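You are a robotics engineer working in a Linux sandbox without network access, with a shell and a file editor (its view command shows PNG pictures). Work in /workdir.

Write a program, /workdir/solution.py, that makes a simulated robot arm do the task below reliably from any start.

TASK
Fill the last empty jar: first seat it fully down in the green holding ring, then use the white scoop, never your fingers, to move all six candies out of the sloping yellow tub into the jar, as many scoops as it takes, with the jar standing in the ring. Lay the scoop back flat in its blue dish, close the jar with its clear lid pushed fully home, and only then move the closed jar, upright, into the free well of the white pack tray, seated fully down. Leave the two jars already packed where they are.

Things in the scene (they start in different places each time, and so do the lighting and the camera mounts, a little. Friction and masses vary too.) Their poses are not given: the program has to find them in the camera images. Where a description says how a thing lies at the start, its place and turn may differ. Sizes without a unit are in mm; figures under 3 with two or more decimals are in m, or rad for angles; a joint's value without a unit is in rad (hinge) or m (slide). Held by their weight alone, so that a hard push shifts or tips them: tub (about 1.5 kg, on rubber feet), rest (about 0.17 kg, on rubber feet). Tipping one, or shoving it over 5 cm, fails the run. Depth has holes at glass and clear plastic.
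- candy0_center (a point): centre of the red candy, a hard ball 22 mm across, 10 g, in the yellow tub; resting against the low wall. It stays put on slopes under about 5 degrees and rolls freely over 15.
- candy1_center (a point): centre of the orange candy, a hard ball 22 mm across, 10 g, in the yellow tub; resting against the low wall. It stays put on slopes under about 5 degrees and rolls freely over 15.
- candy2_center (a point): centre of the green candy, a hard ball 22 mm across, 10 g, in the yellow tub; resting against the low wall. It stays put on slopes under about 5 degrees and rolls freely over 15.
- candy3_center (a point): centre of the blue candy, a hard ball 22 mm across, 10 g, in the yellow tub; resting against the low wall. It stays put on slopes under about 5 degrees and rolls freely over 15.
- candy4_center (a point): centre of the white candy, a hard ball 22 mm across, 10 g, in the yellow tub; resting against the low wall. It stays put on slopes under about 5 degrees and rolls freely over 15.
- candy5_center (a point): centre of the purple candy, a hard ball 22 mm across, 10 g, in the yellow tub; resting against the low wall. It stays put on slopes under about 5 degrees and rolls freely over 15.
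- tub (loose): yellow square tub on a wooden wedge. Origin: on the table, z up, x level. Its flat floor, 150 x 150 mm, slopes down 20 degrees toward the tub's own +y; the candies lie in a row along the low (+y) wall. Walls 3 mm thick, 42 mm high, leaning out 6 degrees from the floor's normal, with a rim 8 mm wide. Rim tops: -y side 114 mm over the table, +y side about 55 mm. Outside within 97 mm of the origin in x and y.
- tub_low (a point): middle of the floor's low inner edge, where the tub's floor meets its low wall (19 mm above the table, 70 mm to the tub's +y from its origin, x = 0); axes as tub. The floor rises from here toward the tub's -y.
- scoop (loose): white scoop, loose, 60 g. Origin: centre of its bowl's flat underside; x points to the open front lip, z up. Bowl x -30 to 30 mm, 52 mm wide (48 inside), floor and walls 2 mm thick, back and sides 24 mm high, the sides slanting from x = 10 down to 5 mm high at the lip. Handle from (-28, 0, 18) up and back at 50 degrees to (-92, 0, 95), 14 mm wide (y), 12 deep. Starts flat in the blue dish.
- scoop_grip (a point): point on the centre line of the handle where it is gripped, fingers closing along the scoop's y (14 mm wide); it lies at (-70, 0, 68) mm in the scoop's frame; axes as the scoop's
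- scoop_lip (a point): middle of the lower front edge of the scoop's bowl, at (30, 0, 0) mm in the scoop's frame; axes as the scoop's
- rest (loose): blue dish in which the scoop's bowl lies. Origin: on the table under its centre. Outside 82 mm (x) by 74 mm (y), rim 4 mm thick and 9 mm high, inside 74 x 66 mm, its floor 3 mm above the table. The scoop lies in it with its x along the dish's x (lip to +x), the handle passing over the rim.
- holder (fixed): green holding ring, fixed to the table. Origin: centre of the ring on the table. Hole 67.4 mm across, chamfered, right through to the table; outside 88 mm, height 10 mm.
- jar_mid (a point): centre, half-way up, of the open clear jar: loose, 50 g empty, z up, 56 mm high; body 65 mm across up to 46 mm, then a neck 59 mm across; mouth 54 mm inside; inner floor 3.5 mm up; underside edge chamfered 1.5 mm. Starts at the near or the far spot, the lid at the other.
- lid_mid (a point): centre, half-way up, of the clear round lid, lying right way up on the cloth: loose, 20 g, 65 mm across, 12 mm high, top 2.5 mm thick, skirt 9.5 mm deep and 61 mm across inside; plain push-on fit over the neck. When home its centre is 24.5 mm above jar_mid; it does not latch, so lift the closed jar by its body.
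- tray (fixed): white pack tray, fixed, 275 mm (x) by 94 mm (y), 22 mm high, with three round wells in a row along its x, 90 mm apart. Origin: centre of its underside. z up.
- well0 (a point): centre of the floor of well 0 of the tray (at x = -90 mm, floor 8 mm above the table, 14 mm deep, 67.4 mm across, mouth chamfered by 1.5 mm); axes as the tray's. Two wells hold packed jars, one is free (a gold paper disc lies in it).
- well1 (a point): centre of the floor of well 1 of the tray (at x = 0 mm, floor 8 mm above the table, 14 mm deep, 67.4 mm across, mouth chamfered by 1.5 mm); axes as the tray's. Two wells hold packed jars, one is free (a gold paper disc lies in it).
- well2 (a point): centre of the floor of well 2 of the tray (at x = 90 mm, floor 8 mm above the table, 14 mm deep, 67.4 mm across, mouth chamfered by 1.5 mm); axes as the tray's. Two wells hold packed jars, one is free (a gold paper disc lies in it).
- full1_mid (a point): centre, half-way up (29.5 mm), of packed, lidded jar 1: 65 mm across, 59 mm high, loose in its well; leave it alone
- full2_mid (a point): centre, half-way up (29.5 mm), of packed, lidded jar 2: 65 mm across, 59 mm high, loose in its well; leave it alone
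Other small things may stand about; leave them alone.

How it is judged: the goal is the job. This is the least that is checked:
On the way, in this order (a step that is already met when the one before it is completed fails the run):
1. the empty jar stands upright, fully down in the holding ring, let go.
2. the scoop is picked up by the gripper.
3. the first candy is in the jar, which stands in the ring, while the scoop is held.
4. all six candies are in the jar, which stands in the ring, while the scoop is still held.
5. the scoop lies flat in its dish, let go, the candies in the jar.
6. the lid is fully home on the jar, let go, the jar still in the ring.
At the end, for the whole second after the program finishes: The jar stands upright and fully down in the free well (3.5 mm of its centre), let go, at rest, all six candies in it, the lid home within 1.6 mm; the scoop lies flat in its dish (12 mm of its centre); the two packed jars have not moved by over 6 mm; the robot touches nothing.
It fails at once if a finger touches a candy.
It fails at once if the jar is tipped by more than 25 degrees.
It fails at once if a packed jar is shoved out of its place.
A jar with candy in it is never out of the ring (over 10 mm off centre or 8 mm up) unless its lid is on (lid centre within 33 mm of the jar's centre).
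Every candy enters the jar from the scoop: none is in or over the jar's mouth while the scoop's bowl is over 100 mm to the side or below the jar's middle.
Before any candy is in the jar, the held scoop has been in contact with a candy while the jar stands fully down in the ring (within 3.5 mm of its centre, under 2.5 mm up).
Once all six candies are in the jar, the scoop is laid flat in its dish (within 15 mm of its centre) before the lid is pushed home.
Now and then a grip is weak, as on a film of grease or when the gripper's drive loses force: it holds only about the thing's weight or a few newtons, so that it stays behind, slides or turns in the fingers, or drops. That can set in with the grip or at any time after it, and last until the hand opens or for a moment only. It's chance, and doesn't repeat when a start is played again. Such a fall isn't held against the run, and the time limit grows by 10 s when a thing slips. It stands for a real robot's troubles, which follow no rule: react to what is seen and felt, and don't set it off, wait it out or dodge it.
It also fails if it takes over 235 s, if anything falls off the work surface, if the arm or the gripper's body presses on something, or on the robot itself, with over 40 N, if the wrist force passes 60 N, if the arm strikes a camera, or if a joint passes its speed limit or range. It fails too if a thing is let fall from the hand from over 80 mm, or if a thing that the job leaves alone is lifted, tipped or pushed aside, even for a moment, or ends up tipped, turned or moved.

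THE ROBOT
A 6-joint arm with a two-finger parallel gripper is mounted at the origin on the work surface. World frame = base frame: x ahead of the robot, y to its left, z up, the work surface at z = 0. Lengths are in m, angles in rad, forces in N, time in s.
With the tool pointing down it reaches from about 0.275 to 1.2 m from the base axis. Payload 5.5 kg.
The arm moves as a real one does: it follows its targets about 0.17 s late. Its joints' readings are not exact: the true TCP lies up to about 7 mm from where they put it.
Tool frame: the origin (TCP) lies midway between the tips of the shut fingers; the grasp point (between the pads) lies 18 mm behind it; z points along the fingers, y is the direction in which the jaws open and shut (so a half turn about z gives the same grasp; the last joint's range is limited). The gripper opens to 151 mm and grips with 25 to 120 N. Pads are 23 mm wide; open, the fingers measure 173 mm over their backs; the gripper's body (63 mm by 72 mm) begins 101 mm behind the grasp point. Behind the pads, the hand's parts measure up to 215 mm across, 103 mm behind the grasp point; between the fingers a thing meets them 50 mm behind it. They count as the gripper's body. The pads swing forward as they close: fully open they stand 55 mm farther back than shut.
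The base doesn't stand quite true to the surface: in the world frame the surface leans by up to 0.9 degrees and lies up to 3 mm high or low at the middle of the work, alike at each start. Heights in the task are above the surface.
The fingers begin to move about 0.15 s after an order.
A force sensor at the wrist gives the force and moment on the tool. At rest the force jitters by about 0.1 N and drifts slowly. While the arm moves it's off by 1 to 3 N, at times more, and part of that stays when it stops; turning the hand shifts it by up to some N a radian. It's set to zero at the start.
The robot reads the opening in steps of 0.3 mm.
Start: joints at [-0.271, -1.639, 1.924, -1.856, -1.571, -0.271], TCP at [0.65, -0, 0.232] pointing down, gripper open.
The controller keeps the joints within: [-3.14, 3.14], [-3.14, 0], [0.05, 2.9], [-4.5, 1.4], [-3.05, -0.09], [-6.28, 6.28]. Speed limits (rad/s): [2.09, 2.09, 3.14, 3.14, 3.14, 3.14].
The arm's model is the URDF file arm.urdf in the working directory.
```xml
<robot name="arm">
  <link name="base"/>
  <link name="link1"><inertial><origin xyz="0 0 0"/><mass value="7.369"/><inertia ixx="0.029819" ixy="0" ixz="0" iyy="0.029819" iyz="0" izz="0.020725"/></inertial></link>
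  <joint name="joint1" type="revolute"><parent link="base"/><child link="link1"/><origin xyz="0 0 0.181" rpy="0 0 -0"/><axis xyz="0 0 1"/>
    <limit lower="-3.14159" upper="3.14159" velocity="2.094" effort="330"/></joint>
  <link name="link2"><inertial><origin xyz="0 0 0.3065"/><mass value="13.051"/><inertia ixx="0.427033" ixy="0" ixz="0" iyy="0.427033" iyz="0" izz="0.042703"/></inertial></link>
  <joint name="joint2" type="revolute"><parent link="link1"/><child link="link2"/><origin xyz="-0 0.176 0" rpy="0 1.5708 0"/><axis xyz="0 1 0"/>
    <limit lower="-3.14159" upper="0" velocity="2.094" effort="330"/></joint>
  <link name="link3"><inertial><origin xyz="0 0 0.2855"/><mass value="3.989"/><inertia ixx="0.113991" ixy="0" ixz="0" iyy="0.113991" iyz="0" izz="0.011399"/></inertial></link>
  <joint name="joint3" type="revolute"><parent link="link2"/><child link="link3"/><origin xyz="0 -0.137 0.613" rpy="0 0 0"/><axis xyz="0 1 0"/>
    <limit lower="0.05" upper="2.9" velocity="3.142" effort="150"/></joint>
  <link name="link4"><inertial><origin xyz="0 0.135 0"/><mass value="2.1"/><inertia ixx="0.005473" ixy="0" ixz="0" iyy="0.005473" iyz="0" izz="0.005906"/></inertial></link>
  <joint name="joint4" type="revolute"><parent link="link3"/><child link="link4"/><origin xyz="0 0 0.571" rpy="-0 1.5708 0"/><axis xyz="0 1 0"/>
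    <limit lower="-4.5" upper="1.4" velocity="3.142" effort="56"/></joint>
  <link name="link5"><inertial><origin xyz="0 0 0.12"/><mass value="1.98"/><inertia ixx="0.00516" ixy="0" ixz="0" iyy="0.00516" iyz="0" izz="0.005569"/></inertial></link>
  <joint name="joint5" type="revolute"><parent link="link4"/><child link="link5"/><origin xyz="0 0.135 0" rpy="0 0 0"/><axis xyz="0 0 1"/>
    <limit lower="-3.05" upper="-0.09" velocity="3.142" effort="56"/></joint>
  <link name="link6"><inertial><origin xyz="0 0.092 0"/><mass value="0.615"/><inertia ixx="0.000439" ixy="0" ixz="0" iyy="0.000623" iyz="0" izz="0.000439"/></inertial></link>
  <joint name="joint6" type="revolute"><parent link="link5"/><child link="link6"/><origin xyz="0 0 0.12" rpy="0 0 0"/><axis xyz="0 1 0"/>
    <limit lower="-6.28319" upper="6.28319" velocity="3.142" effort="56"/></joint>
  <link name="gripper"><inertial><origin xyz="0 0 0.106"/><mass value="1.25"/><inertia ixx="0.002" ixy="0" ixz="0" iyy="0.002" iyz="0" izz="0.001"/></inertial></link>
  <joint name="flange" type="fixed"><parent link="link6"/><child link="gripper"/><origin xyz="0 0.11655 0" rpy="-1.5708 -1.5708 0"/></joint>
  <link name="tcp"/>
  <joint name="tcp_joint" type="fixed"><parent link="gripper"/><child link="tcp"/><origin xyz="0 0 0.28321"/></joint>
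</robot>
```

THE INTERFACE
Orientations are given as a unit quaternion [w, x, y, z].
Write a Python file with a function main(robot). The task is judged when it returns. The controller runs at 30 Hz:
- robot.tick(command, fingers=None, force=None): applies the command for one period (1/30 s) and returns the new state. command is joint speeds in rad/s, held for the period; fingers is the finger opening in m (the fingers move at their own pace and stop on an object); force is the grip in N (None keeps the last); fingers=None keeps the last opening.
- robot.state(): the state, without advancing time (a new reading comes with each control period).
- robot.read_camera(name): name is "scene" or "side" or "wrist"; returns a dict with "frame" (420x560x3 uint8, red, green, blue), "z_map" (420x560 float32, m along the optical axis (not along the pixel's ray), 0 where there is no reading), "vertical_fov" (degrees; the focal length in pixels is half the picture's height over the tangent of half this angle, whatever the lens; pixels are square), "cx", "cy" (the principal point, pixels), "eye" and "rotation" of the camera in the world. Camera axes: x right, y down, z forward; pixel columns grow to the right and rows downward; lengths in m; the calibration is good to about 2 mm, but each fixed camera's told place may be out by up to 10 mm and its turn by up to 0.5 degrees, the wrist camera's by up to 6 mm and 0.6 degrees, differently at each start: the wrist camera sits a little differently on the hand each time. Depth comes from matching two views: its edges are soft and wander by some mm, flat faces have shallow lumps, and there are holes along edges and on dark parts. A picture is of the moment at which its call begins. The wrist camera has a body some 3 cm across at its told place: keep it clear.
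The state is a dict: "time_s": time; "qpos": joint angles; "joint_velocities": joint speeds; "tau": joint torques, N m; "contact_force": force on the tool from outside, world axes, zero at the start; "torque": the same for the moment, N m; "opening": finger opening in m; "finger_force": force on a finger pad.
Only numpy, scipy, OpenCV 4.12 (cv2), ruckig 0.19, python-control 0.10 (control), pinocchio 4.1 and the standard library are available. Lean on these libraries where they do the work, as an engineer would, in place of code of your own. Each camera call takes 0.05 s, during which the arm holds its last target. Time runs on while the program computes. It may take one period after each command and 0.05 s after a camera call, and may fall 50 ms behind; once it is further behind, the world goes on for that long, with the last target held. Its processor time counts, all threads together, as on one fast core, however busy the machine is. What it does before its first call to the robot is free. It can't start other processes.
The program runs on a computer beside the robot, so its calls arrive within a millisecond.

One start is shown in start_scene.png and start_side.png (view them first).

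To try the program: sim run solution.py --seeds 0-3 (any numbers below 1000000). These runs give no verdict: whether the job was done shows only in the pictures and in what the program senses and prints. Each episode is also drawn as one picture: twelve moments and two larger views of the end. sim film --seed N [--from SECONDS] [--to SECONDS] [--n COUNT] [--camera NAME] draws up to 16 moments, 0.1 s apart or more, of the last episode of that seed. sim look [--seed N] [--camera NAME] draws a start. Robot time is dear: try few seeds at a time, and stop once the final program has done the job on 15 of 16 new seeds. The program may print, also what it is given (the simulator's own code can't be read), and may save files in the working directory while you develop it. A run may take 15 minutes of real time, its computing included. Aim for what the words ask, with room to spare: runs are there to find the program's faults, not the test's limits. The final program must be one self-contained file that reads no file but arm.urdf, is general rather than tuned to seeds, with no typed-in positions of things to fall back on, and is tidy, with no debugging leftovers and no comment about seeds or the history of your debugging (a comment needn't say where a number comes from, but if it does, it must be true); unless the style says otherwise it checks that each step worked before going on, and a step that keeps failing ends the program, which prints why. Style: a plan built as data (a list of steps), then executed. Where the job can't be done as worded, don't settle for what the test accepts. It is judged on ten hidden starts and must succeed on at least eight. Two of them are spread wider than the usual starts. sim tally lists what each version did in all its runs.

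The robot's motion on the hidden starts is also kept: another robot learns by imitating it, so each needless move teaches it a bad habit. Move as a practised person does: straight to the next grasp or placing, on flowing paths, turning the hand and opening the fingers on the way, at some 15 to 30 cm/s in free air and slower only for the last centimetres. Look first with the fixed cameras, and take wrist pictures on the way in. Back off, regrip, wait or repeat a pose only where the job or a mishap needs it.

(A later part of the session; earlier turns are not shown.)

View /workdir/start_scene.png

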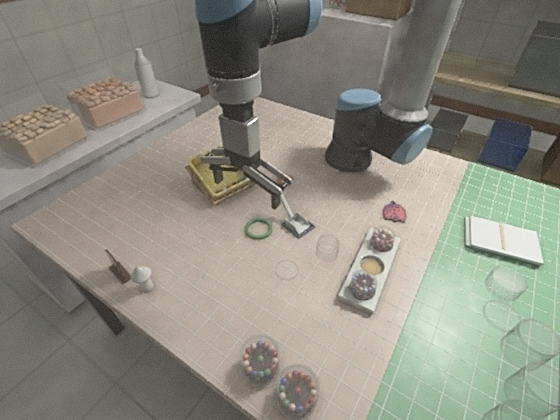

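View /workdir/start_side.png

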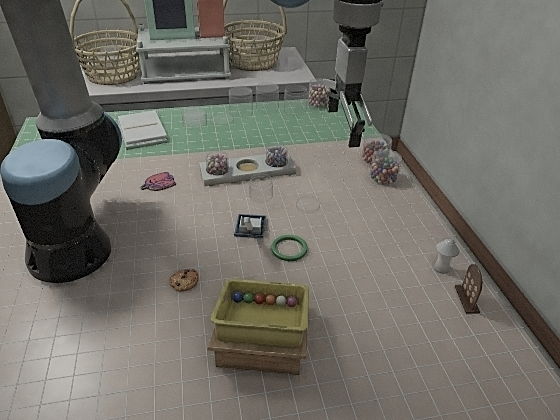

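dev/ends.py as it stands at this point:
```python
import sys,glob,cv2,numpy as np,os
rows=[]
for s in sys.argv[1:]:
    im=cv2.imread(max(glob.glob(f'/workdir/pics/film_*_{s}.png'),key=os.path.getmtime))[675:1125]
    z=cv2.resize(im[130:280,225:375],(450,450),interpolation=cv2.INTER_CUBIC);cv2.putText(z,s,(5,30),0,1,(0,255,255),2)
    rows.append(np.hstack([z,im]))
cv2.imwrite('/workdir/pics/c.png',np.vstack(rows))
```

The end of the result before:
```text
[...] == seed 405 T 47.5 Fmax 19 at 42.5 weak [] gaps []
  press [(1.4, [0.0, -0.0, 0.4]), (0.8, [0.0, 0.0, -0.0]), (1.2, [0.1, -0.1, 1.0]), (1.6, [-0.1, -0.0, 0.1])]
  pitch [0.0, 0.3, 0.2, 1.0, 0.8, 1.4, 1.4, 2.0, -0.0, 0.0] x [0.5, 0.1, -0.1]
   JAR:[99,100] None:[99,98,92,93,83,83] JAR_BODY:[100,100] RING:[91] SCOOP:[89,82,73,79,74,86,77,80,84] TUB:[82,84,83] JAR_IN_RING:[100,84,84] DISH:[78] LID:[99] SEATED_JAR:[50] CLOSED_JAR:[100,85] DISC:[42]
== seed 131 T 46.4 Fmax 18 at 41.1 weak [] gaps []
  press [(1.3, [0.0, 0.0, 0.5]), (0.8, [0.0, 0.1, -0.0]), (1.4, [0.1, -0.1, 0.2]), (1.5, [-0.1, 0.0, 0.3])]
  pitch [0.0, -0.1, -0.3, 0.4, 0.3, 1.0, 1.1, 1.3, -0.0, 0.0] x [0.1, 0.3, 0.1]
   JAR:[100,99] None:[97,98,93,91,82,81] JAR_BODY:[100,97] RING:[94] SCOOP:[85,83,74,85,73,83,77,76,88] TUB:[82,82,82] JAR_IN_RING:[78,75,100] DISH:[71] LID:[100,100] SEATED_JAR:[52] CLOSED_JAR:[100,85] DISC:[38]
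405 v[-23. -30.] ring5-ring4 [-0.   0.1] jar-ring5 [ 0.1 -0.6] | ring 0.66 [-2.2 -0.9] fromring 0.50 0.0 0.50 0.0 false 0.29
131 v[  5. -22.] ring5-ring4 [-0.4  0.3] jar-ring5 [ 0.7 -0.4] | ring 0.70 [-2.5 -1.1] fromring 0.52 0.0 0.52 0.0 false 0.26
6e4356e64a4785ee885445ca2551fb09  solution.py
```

```bash
cd /workdir; sim run solution.py --seeds 500-503 | tee data/final2.txt | grep -v drawn; python3 dev/ends.py 500 501 502 503
```

View /workdir/pics/c.png

```text
seed 500: ran (48.66 s, 0.57 s of it while the program computed)
  peaks (forces smoothed over 0.04 s; joint_speed as a share of its limit): {'wrist_N': 8.44, 'joint_speed': 0.35}
  printed:
    The jar is filled, closed and packed.
seed 501: ran (48.15 s, 1.28 s of it while the program computed)
  peaks (forces smoothed over 0.04 s; joint_speed as a share of its limit): {'wrist_N': 8.43, 'joint_speed': 0.35}
  printed:
    close the jar: the grip on the lid is weak
    The jar is filled, closed and packed.
seed 502: ran (48.08 s, 0.93 s of it while the program computed)
  peaks (forces smoothed over 0.04 s; joint_speed as a share of its limit): {'wrist_N': 7.86, 'joint_speed': 0.43}
  printed:
    The jar is filled, closed and packed.
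seed 503: ran (46.73 s, 0.47 s of it while the program computed)
  peaks (forces smoothed over 0.04 s; joint_speed as a share of its limit): {'wrist_N': 9.29, 'joint_speed': 0.48}
  printed:
    The jar is filled, closed and packed.
4 run
```

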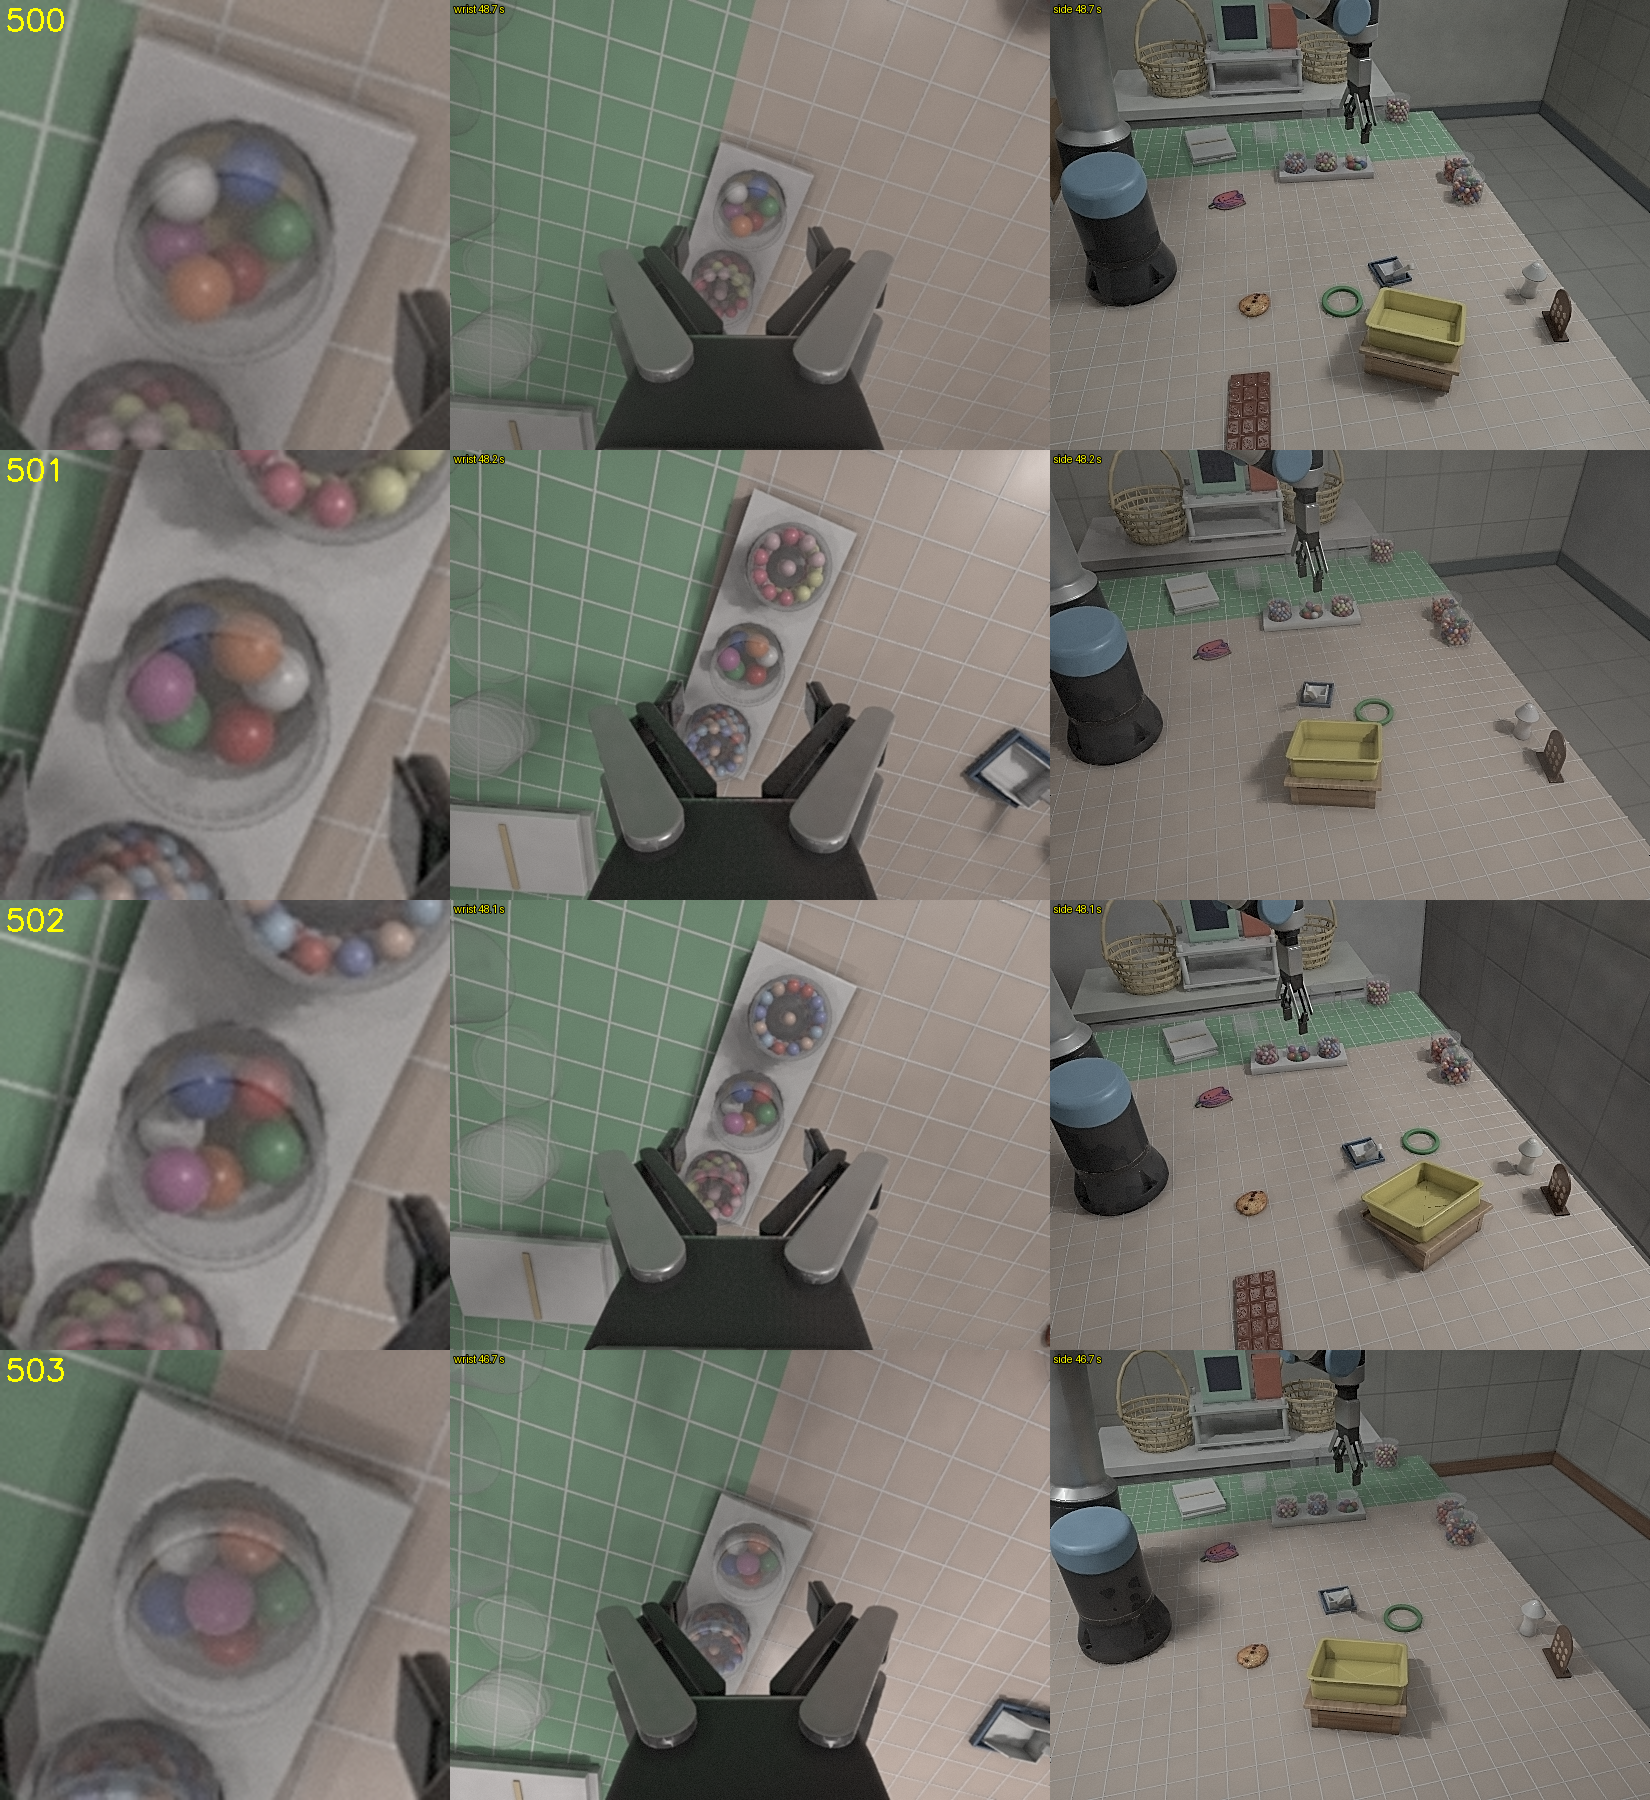

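```bash
cd /workdir; sim run solution.py --seeds 504-507 | tee -a data/final2.txt | grep -v drawn; python3 dev/ends.py 504 505 506 507
```

View /workdir/pics/c.png

```text
seed 504: ran (48.34 s, 1.43 s of it while the program computed)
  peaks (forces smoothed over 0.04 s; joint_speed as a share of its limit): {'wrist_N': 8.8, 'joint_speed': 0.44}
  printed:
    The jar is filled, closed and packed.
seed 505: ran (51.15 s, 1.27 s of it while the program computed)
  peaks (forces smoothed over 0.04 s; joint_speed as a share of its limit): {'wrist_N': 8.19, 'joint_speed': 0.35}
  printed:
    The jar is filled, closed and packed.
seed 506: ran (47.55 s, 1.27 s of it while the program computed)
  peaks (forces smoothed over 0.04 s; joint_speed as a share of its limit): {'wrist_N': 8.66, 'joint_speed': 0.52}
  printed:
    The jar is filled, closed and packed.
seed 507: ran (50.52 s, 0.83 s of it while the program computed)
  peaks (forces smoothed over 0.04 s; joint_speed as a share of its limit): {'wrist_N': 7.8, 'joint_speed': 0.41}
  printed:
    The jar is filled, closed and packed.
4 run
```

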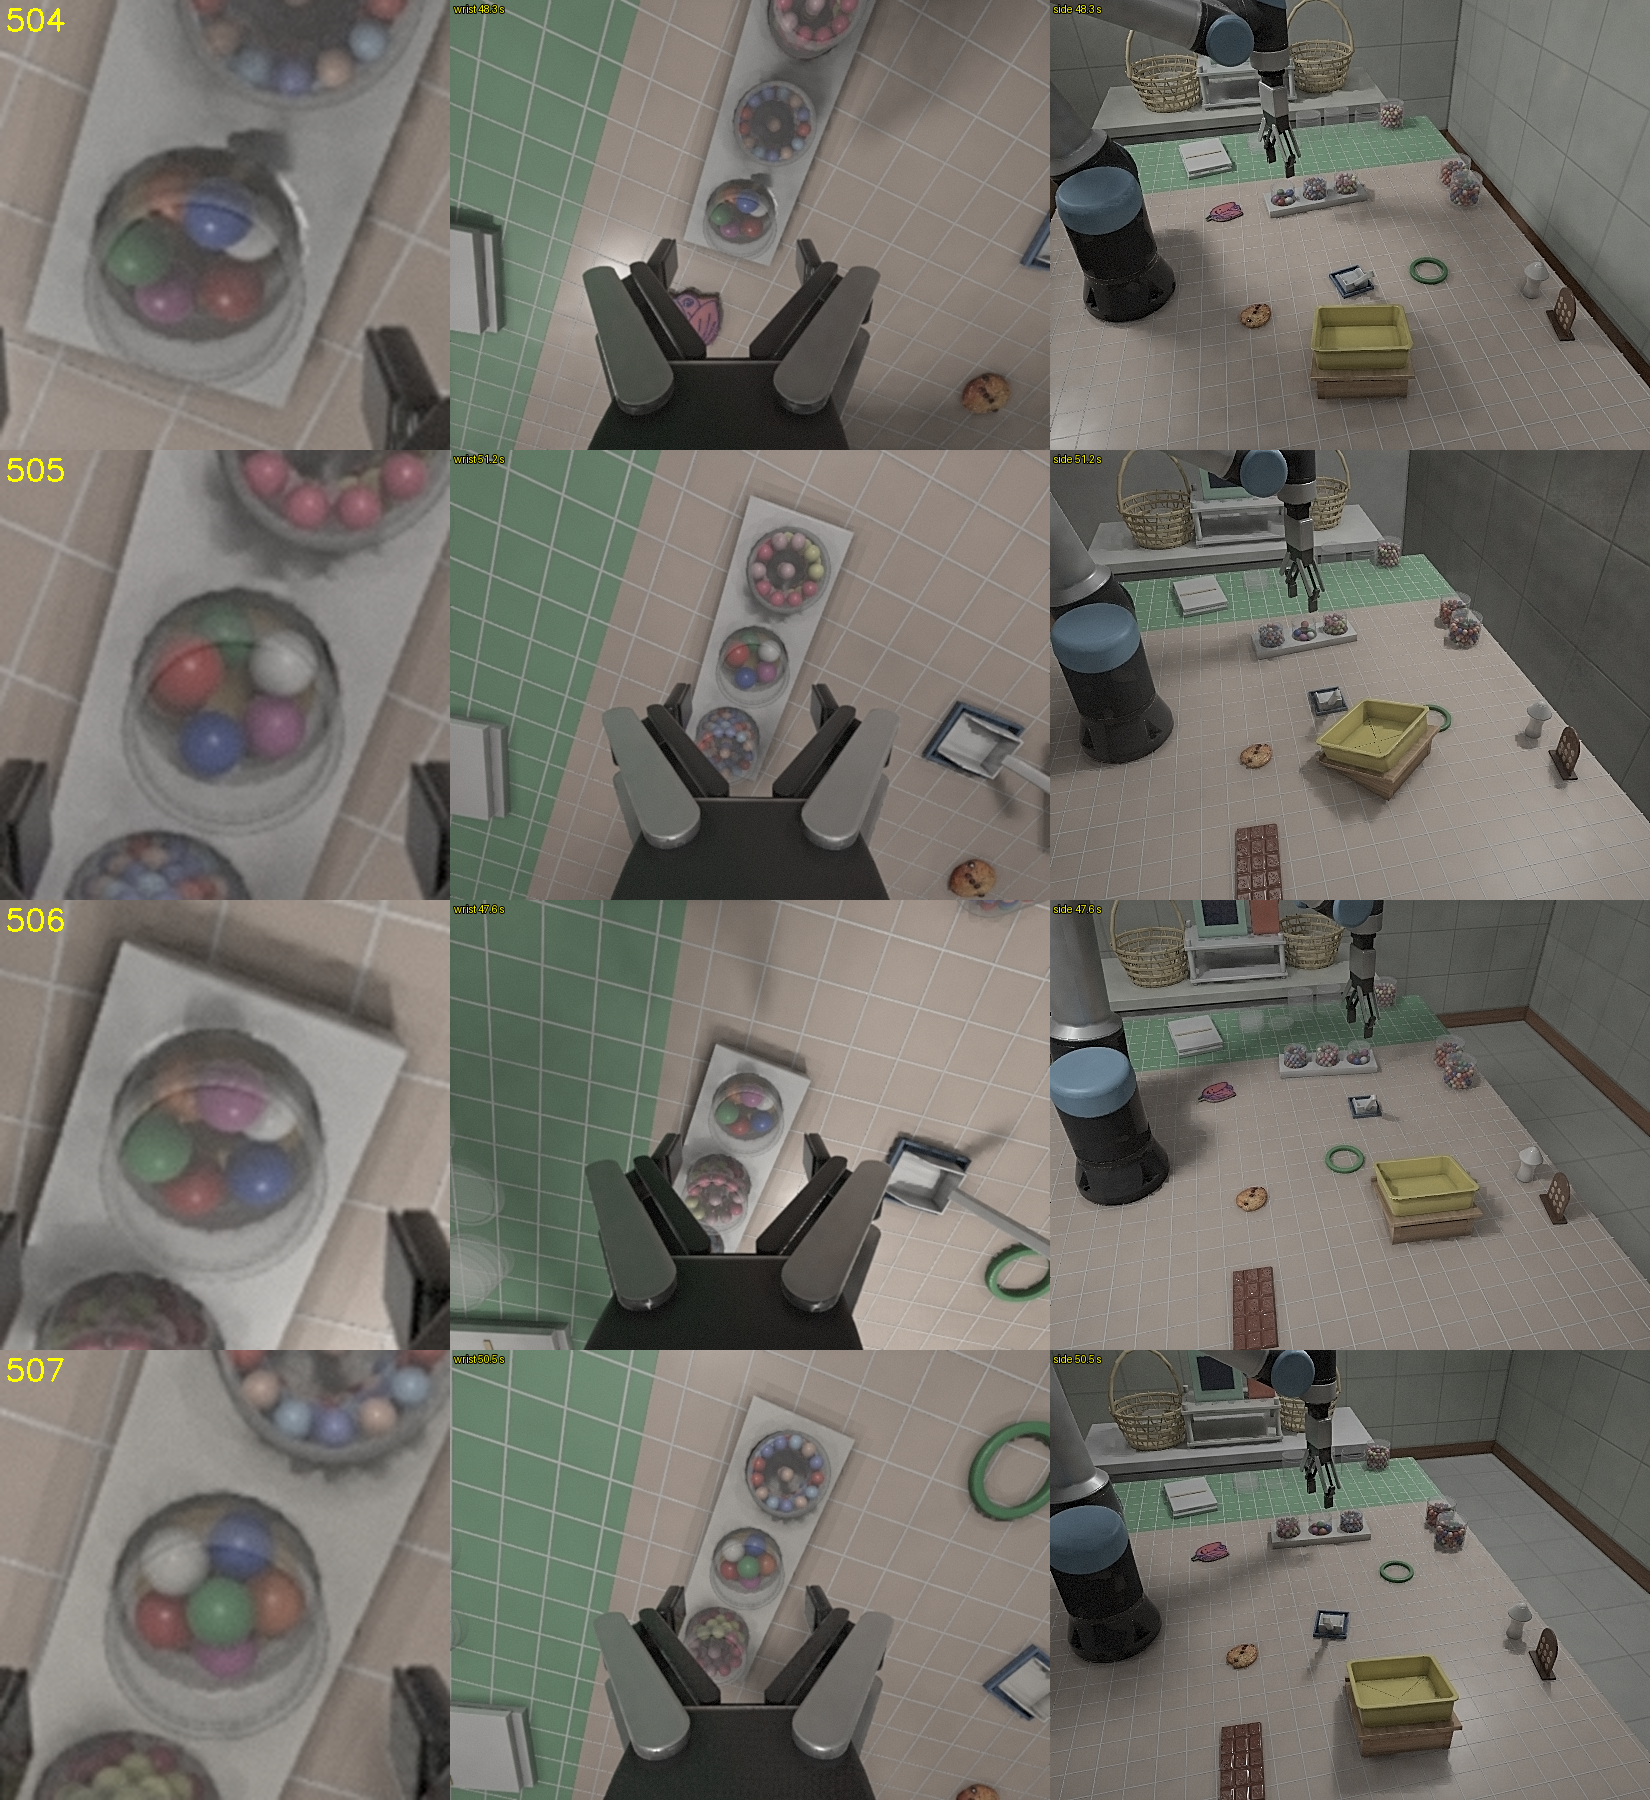

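```bash
cd /workdir; f=$(sim film --seed 505 --from 35.5 --to 49.5 --n 4 --camera wrist | awk '{print $2}'); python3 - <<E
import cv2,glob,numpy as np
a=cv2.imread('$f');print(a.shape)
im=cv2.imread(glob.glob('pics/film_*_505.png')[0])[675:1125]
z=np.hstack([cv2.resize(im[160:205,832:877],(600,600),interpolation=cv2.INTER_CUBIC),cv2.resize(im[170:250,265:345],(600,600),interpolation=cv2.INTER_CUBIC)])
a=cv2.resize(a,(1200,int(a.shape[0]*1200/a.shape[1])));cv2.imwrite('pics/d.png',np.vstack([cv2.convertScaleAbs(z,alpha=1.4),a]))
E
```

View /workdir/pics/d.png

```text
(900, 1200, 3)
```

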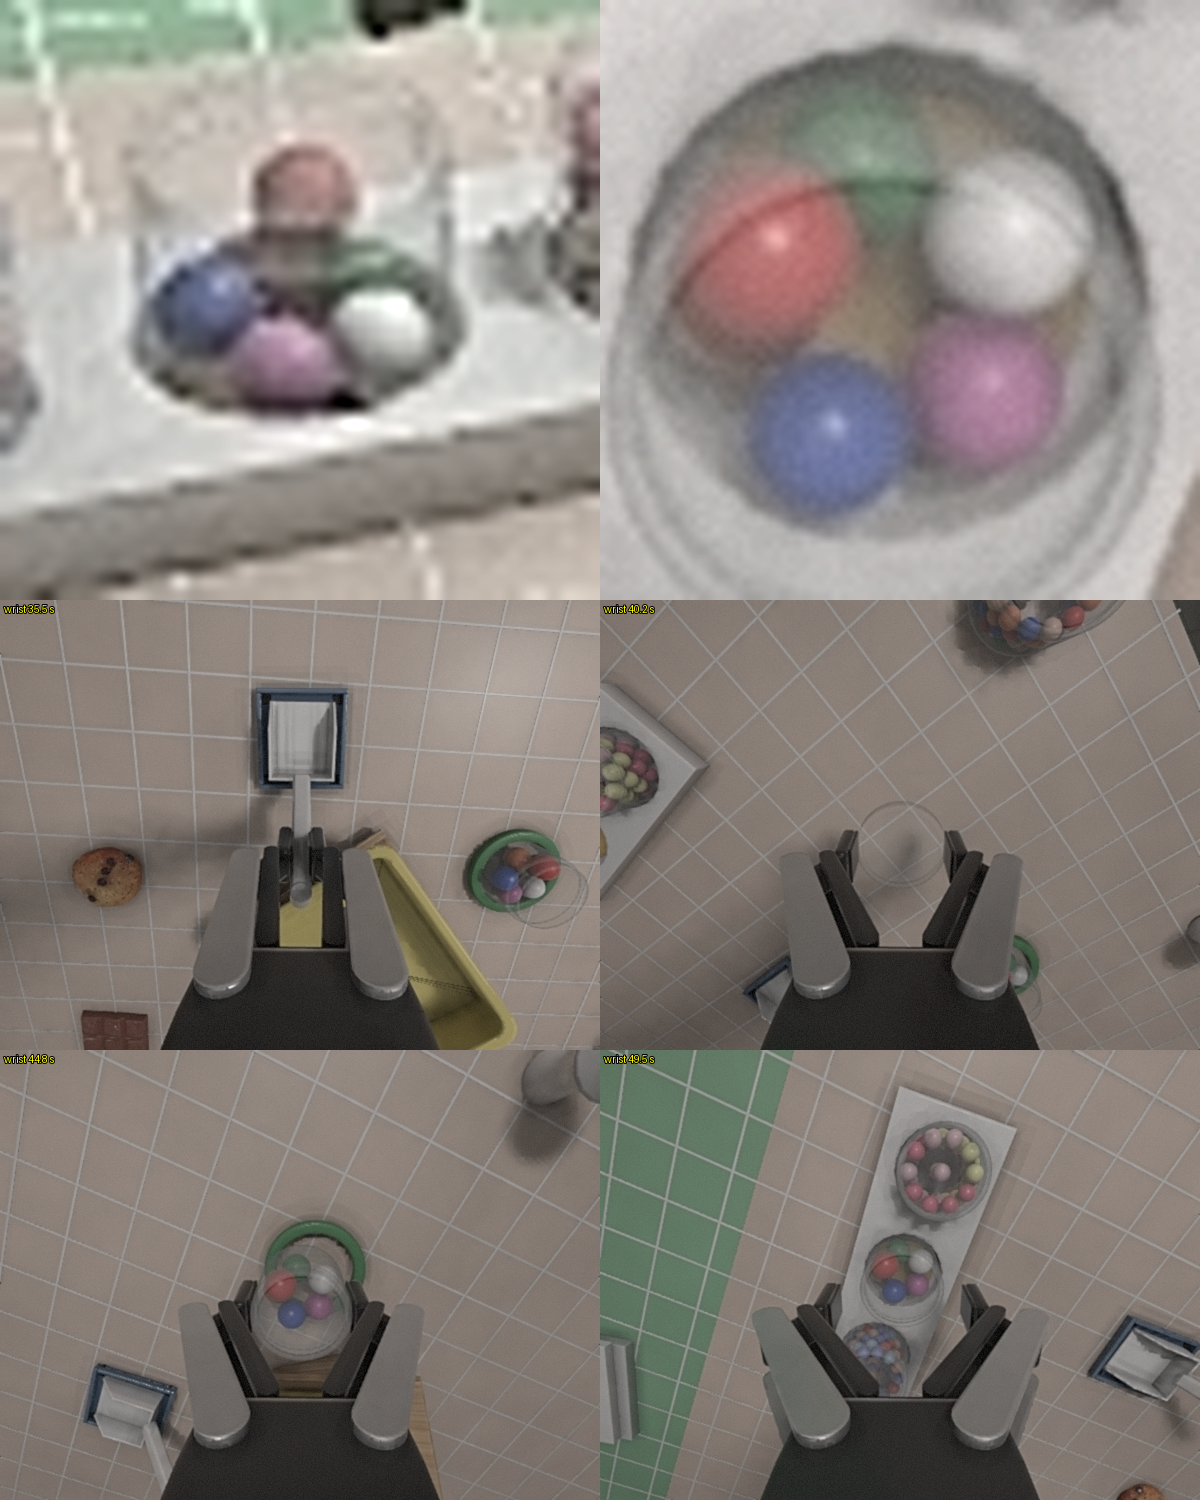

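```bash
cd /workdir; sim run solution.py --seeds 508-511 | tee -a data/final2.txt | grep -v drawn; python3 dev/ends.py 508 509 510 511
```

View /workdir/pics/c.png

```text
seed 508: ran (47.64 s, 1.09 s of it while the program computed)
  peaks (forces smoothed over 0.04 s; joint_speed as a share of its limit): {'wrist_N': 10.32, 'joint_speed': 0.5}
  printed:
    The jar is filled, closed and packed.
seed 509: ran (45.98 s, 1.07 s of it while the program computed)
  peaks (forces smoothed over 0.04 s; joint_speed as a share of its limit): {'wrist_N': 7.99, 'joint_speed': 0.47}
  printed:
    The jar is filled, closed and packed.
seed 510: ran (50.18 s, 1.43 s of it while the program computed)
  peaks (forces smoothed over 0.04 s; joint_speed as a share of its limit): {'wrist_N': 8.67, 'joint_speed': 0.41}
  printed:
    The jar is filled, closed and packed.
seed 511: ran (47.02 s, 0.97 s of it while the program computed)
  peaks (forces smoothed over 0.04 s; joint_speed as a share of its limit): {'wrist_N': 9.37, 'joint_speed': 0.53}
  printed:
    The jar is filled, closed and packed.
4 run
```

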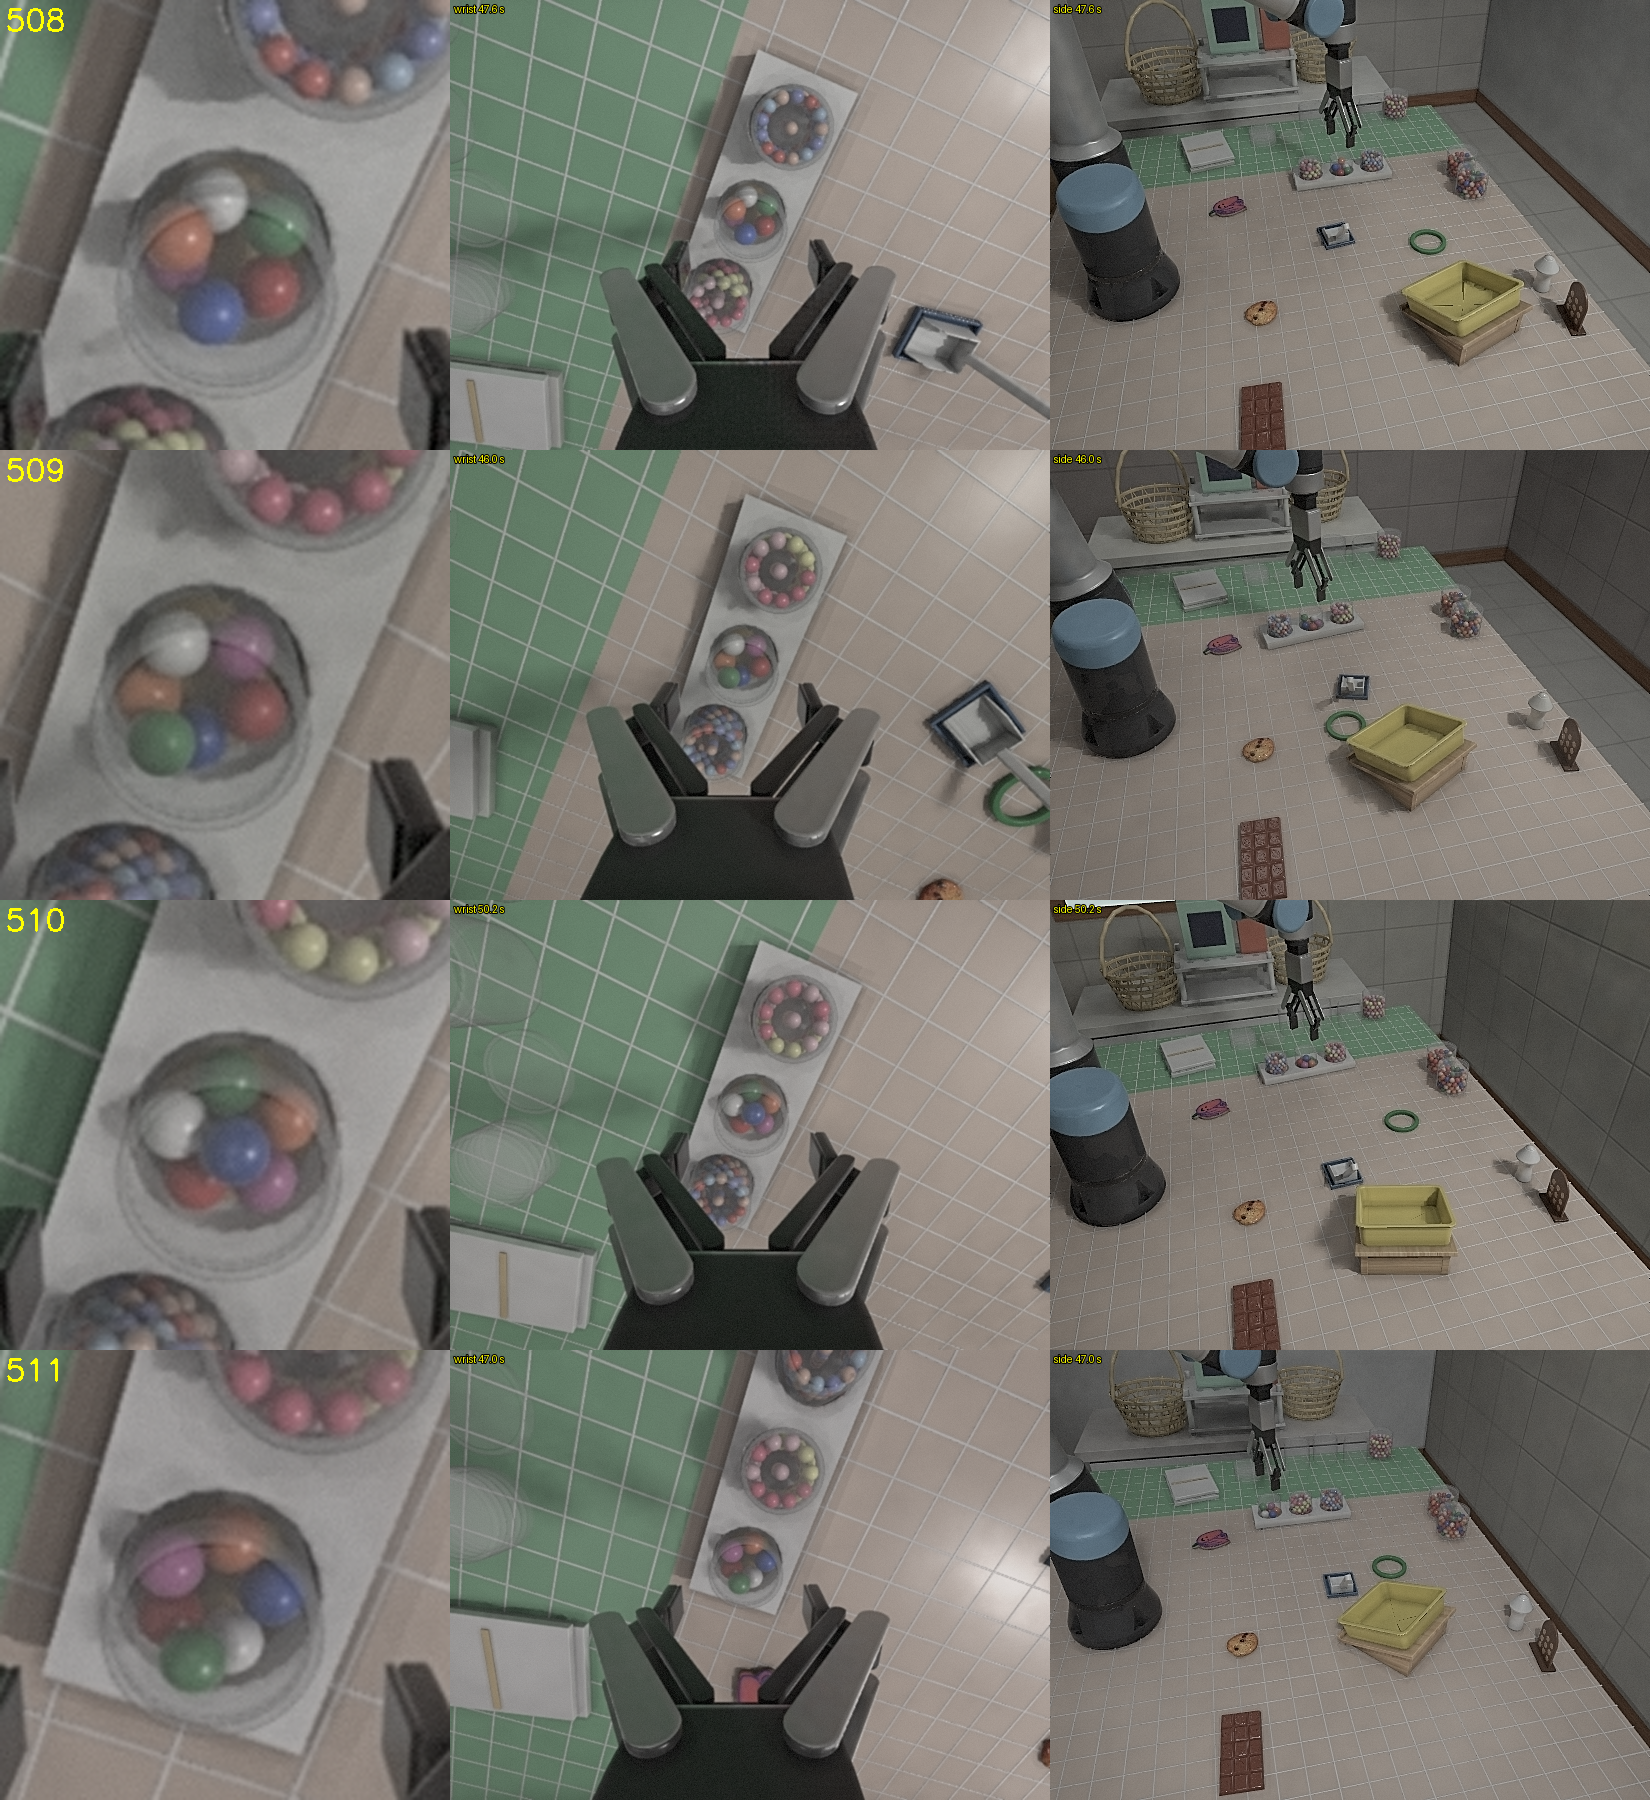

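```bash
cd /workdir; sim run solution.py --seeds 512-515 | tee -a data/final2.txt | grep -v drawn; python3 dev/ends.py 512 513 514 515; md5sum solution.py; sim tally
```

View /workdir/pics/c.png

```text
seed 512: ran (49.53 s, 0.82 s of it while the program computed)
  peaks (forces smoothed over 0.04 s; joint_speed as a share of its limit): {'wrist_N': 8.2, 'joint_speed': 0.39}
  printed:
    The jar is filled, closed and packed.
seed 513: ran (50.44 s, 0.53 s of it while the program computed)
  peaks (forces smoothed over 0.04 s; joint_speed as a share of its limit): {'wrist_N': 9.04, 'joint_speed': 0.39}
  printed:
    The jar is filled, closed and packed.
seed 514: ran (53.16 s, 1.26 s of it while the program computed)
  peaks (forces smoothed over 0.04 s; joint_speed as a share of its limit): {'wrist_N': 9.0, 'joint_speed': 0.29}
  printed:
    seat the jar in the ring: the grip on the jar is weak
    scoop the candies into the jar: the grip on the scoop is weak
    close the jar: the grip on the lid is weak
    The jar is filled, closed and packed.
seed 515: ran (46.7 s, 0.88 s of it while the program computed)
  peaks (forces smoothed over 0.04 s; joint_speed as a share of its limit): {'wrist_N': 9.34, 'joint_speed': 0.41}
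  printed:
    The jar is filled, closed and packed.
4 run
6e4356e64a4785ee885445ca2551fb09  solution.py
versions 1-9: 29 runs
version 10, dev/rec.py: 4 runs, on seeds 10-13; peak wrist force 8 N, highest fall 23 mm, largest shift of a thing to be left alone 0 mm
version 11, dev/cap.py: 36 runs, on seeds 100-135; peak wrist force 0 N, highest fall 0 mm, largest shift of a thing to be left alone 0 mm
version 12, dev/rec.py: 4 runs, on seeds 104,116-117,130; peak wrist force 10 N, highest fall 25 mm, largest shift of a thing to be left alone 0 mm
version 13, dev/rec.py: 4 runs, on seeds 4,110,114,131; peak wrist force 19 N, highest fall 19 mm, largest shift of a thing to be left alone 0 mm
version 14, dev/rec.py: 3 runs, on seeds 110,114,131; peak wrist force 8 N, highest fall 24 mm, largest shift of a thing to be left alone 0 mm
version 15, dev/rec.py: 4 runs, on seeds 200-203; peak wrist force 8 N, highest fall 27 mm, largest shift of a thing to be left alone 0 mm
version 16, solution.py: 8 runs, on seeds 300-307; peak wrist force 10 N, highest fall 26 mm, largest shift of a thing to be left alone 0 mm
version 17, dev/rec.py: 3 runs, on seeds 300-301,305; peak wrist force 9 N, highest fall 31 mm, largest shift of a thing to be left alone 0 mm
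version 18, solution.py: 8 runs, on seeds 305,400-406; peak wrist force 27 N, highest fall 26 mm, largest shift of a thing to be left alone 0 mm
version 19, dev/rec.py: 1 runs, on seeds 405; peak wrist force 27 N, highest fall 24 mm, largest shift of a thing to be left alone 0 mm
version 20, dev/rec.py: 2 runs, on seeds 131,405; peak wrist force 8 N, highest fall 28 mm, largest shift of a thing to be left alone 0 mm
version 21, solution.py as it stands: 16 runs, on seeds 500-515; peak wrist force 10 N, highest fall 30 mm, largest shift of a thing to be left alone 0 mm
```

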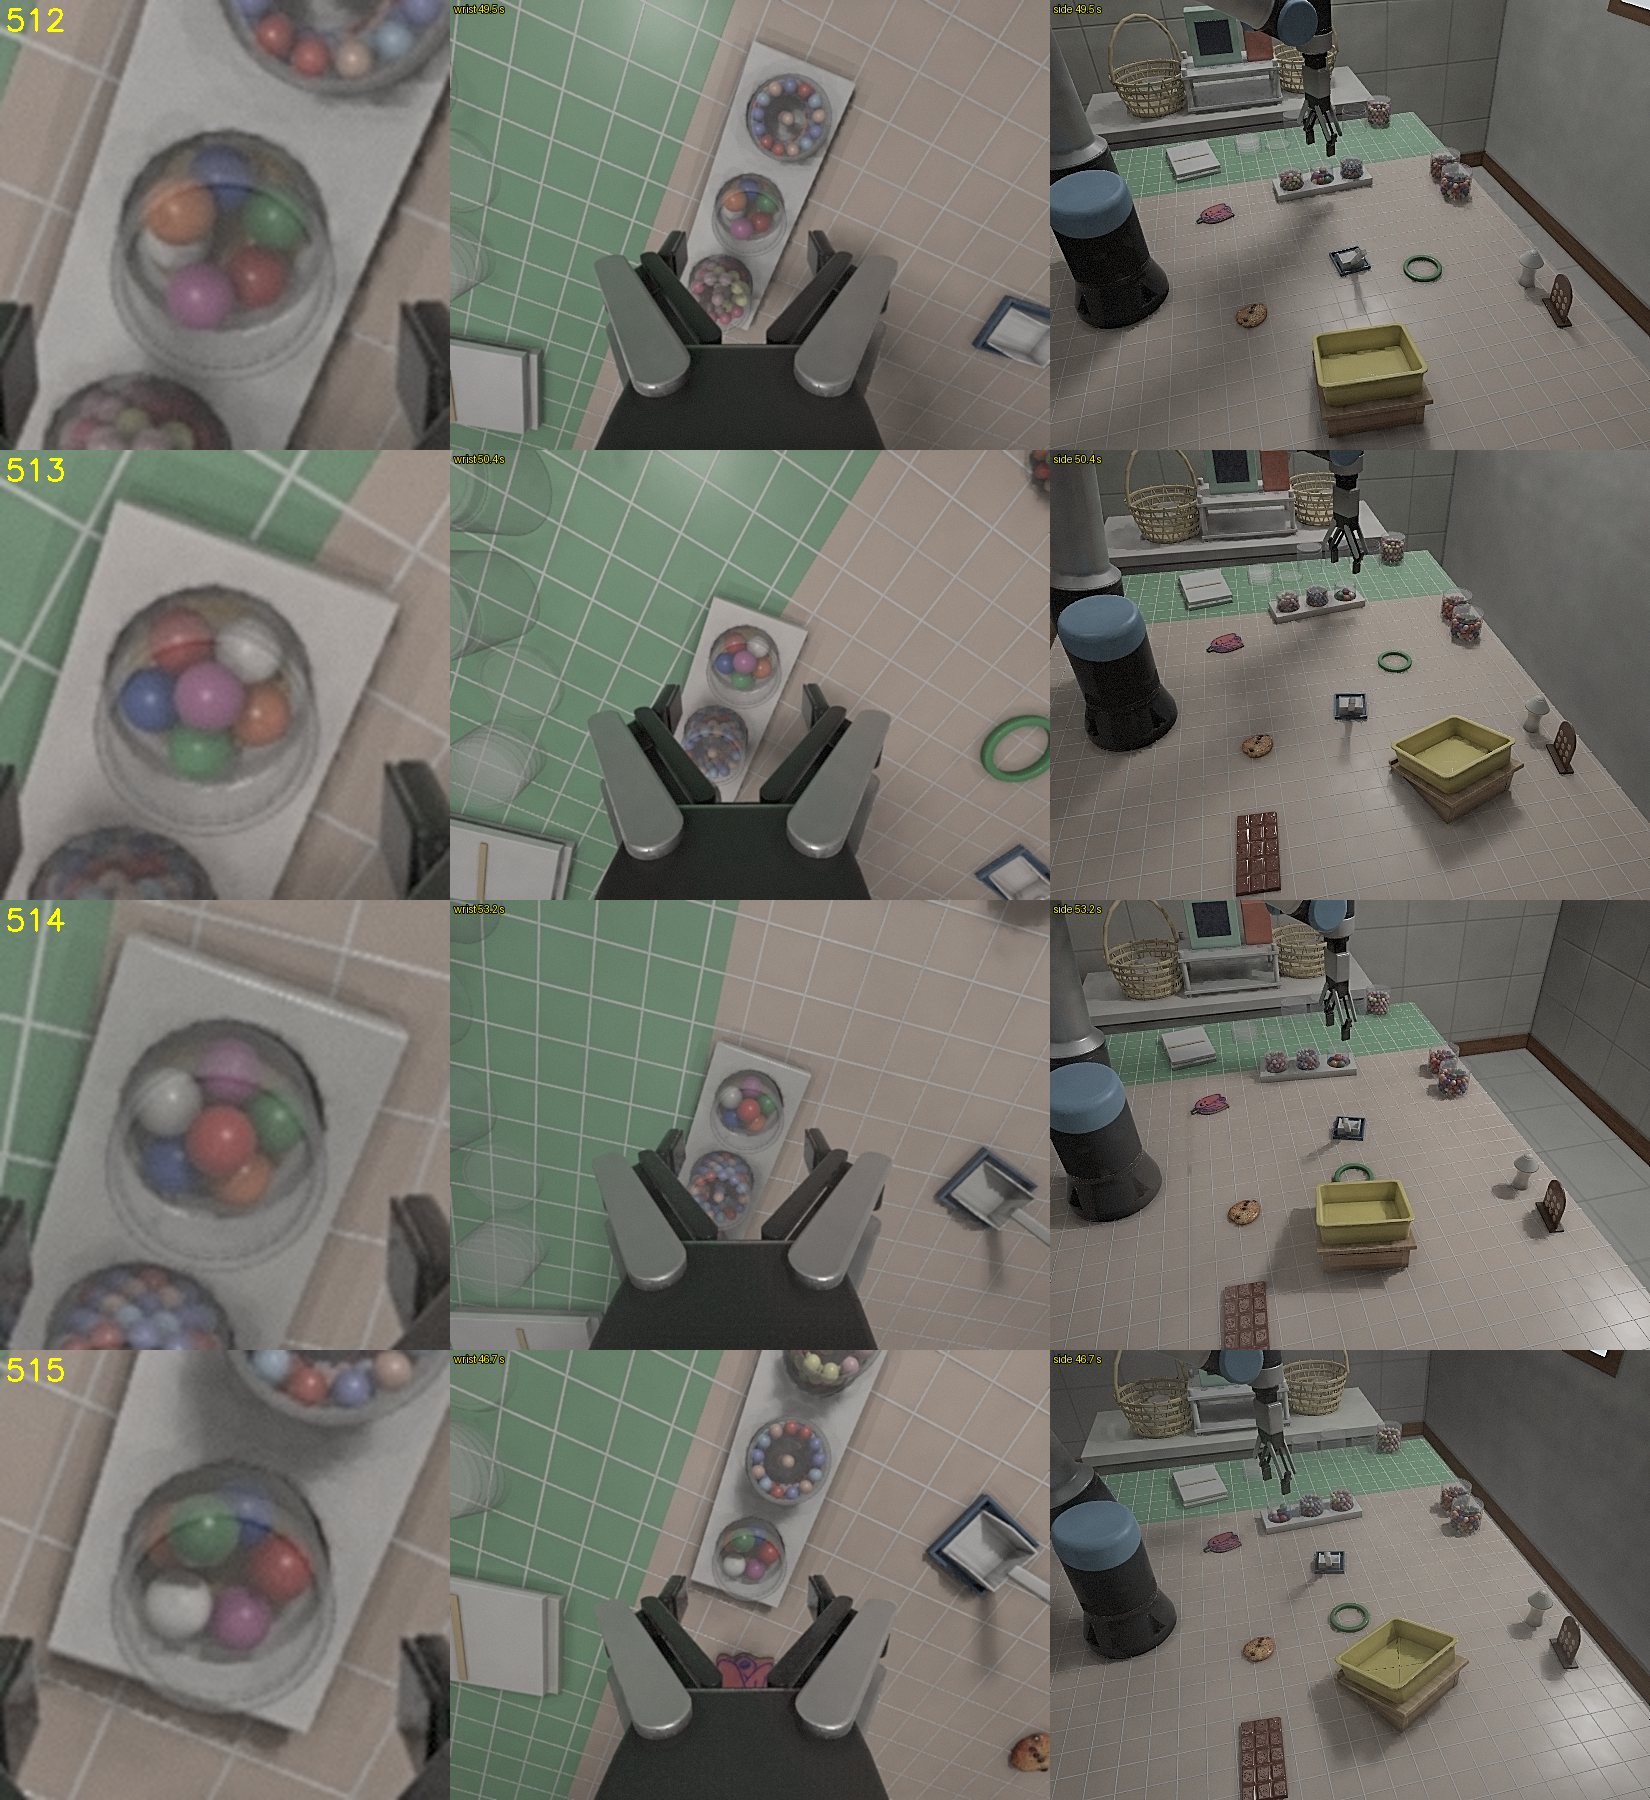

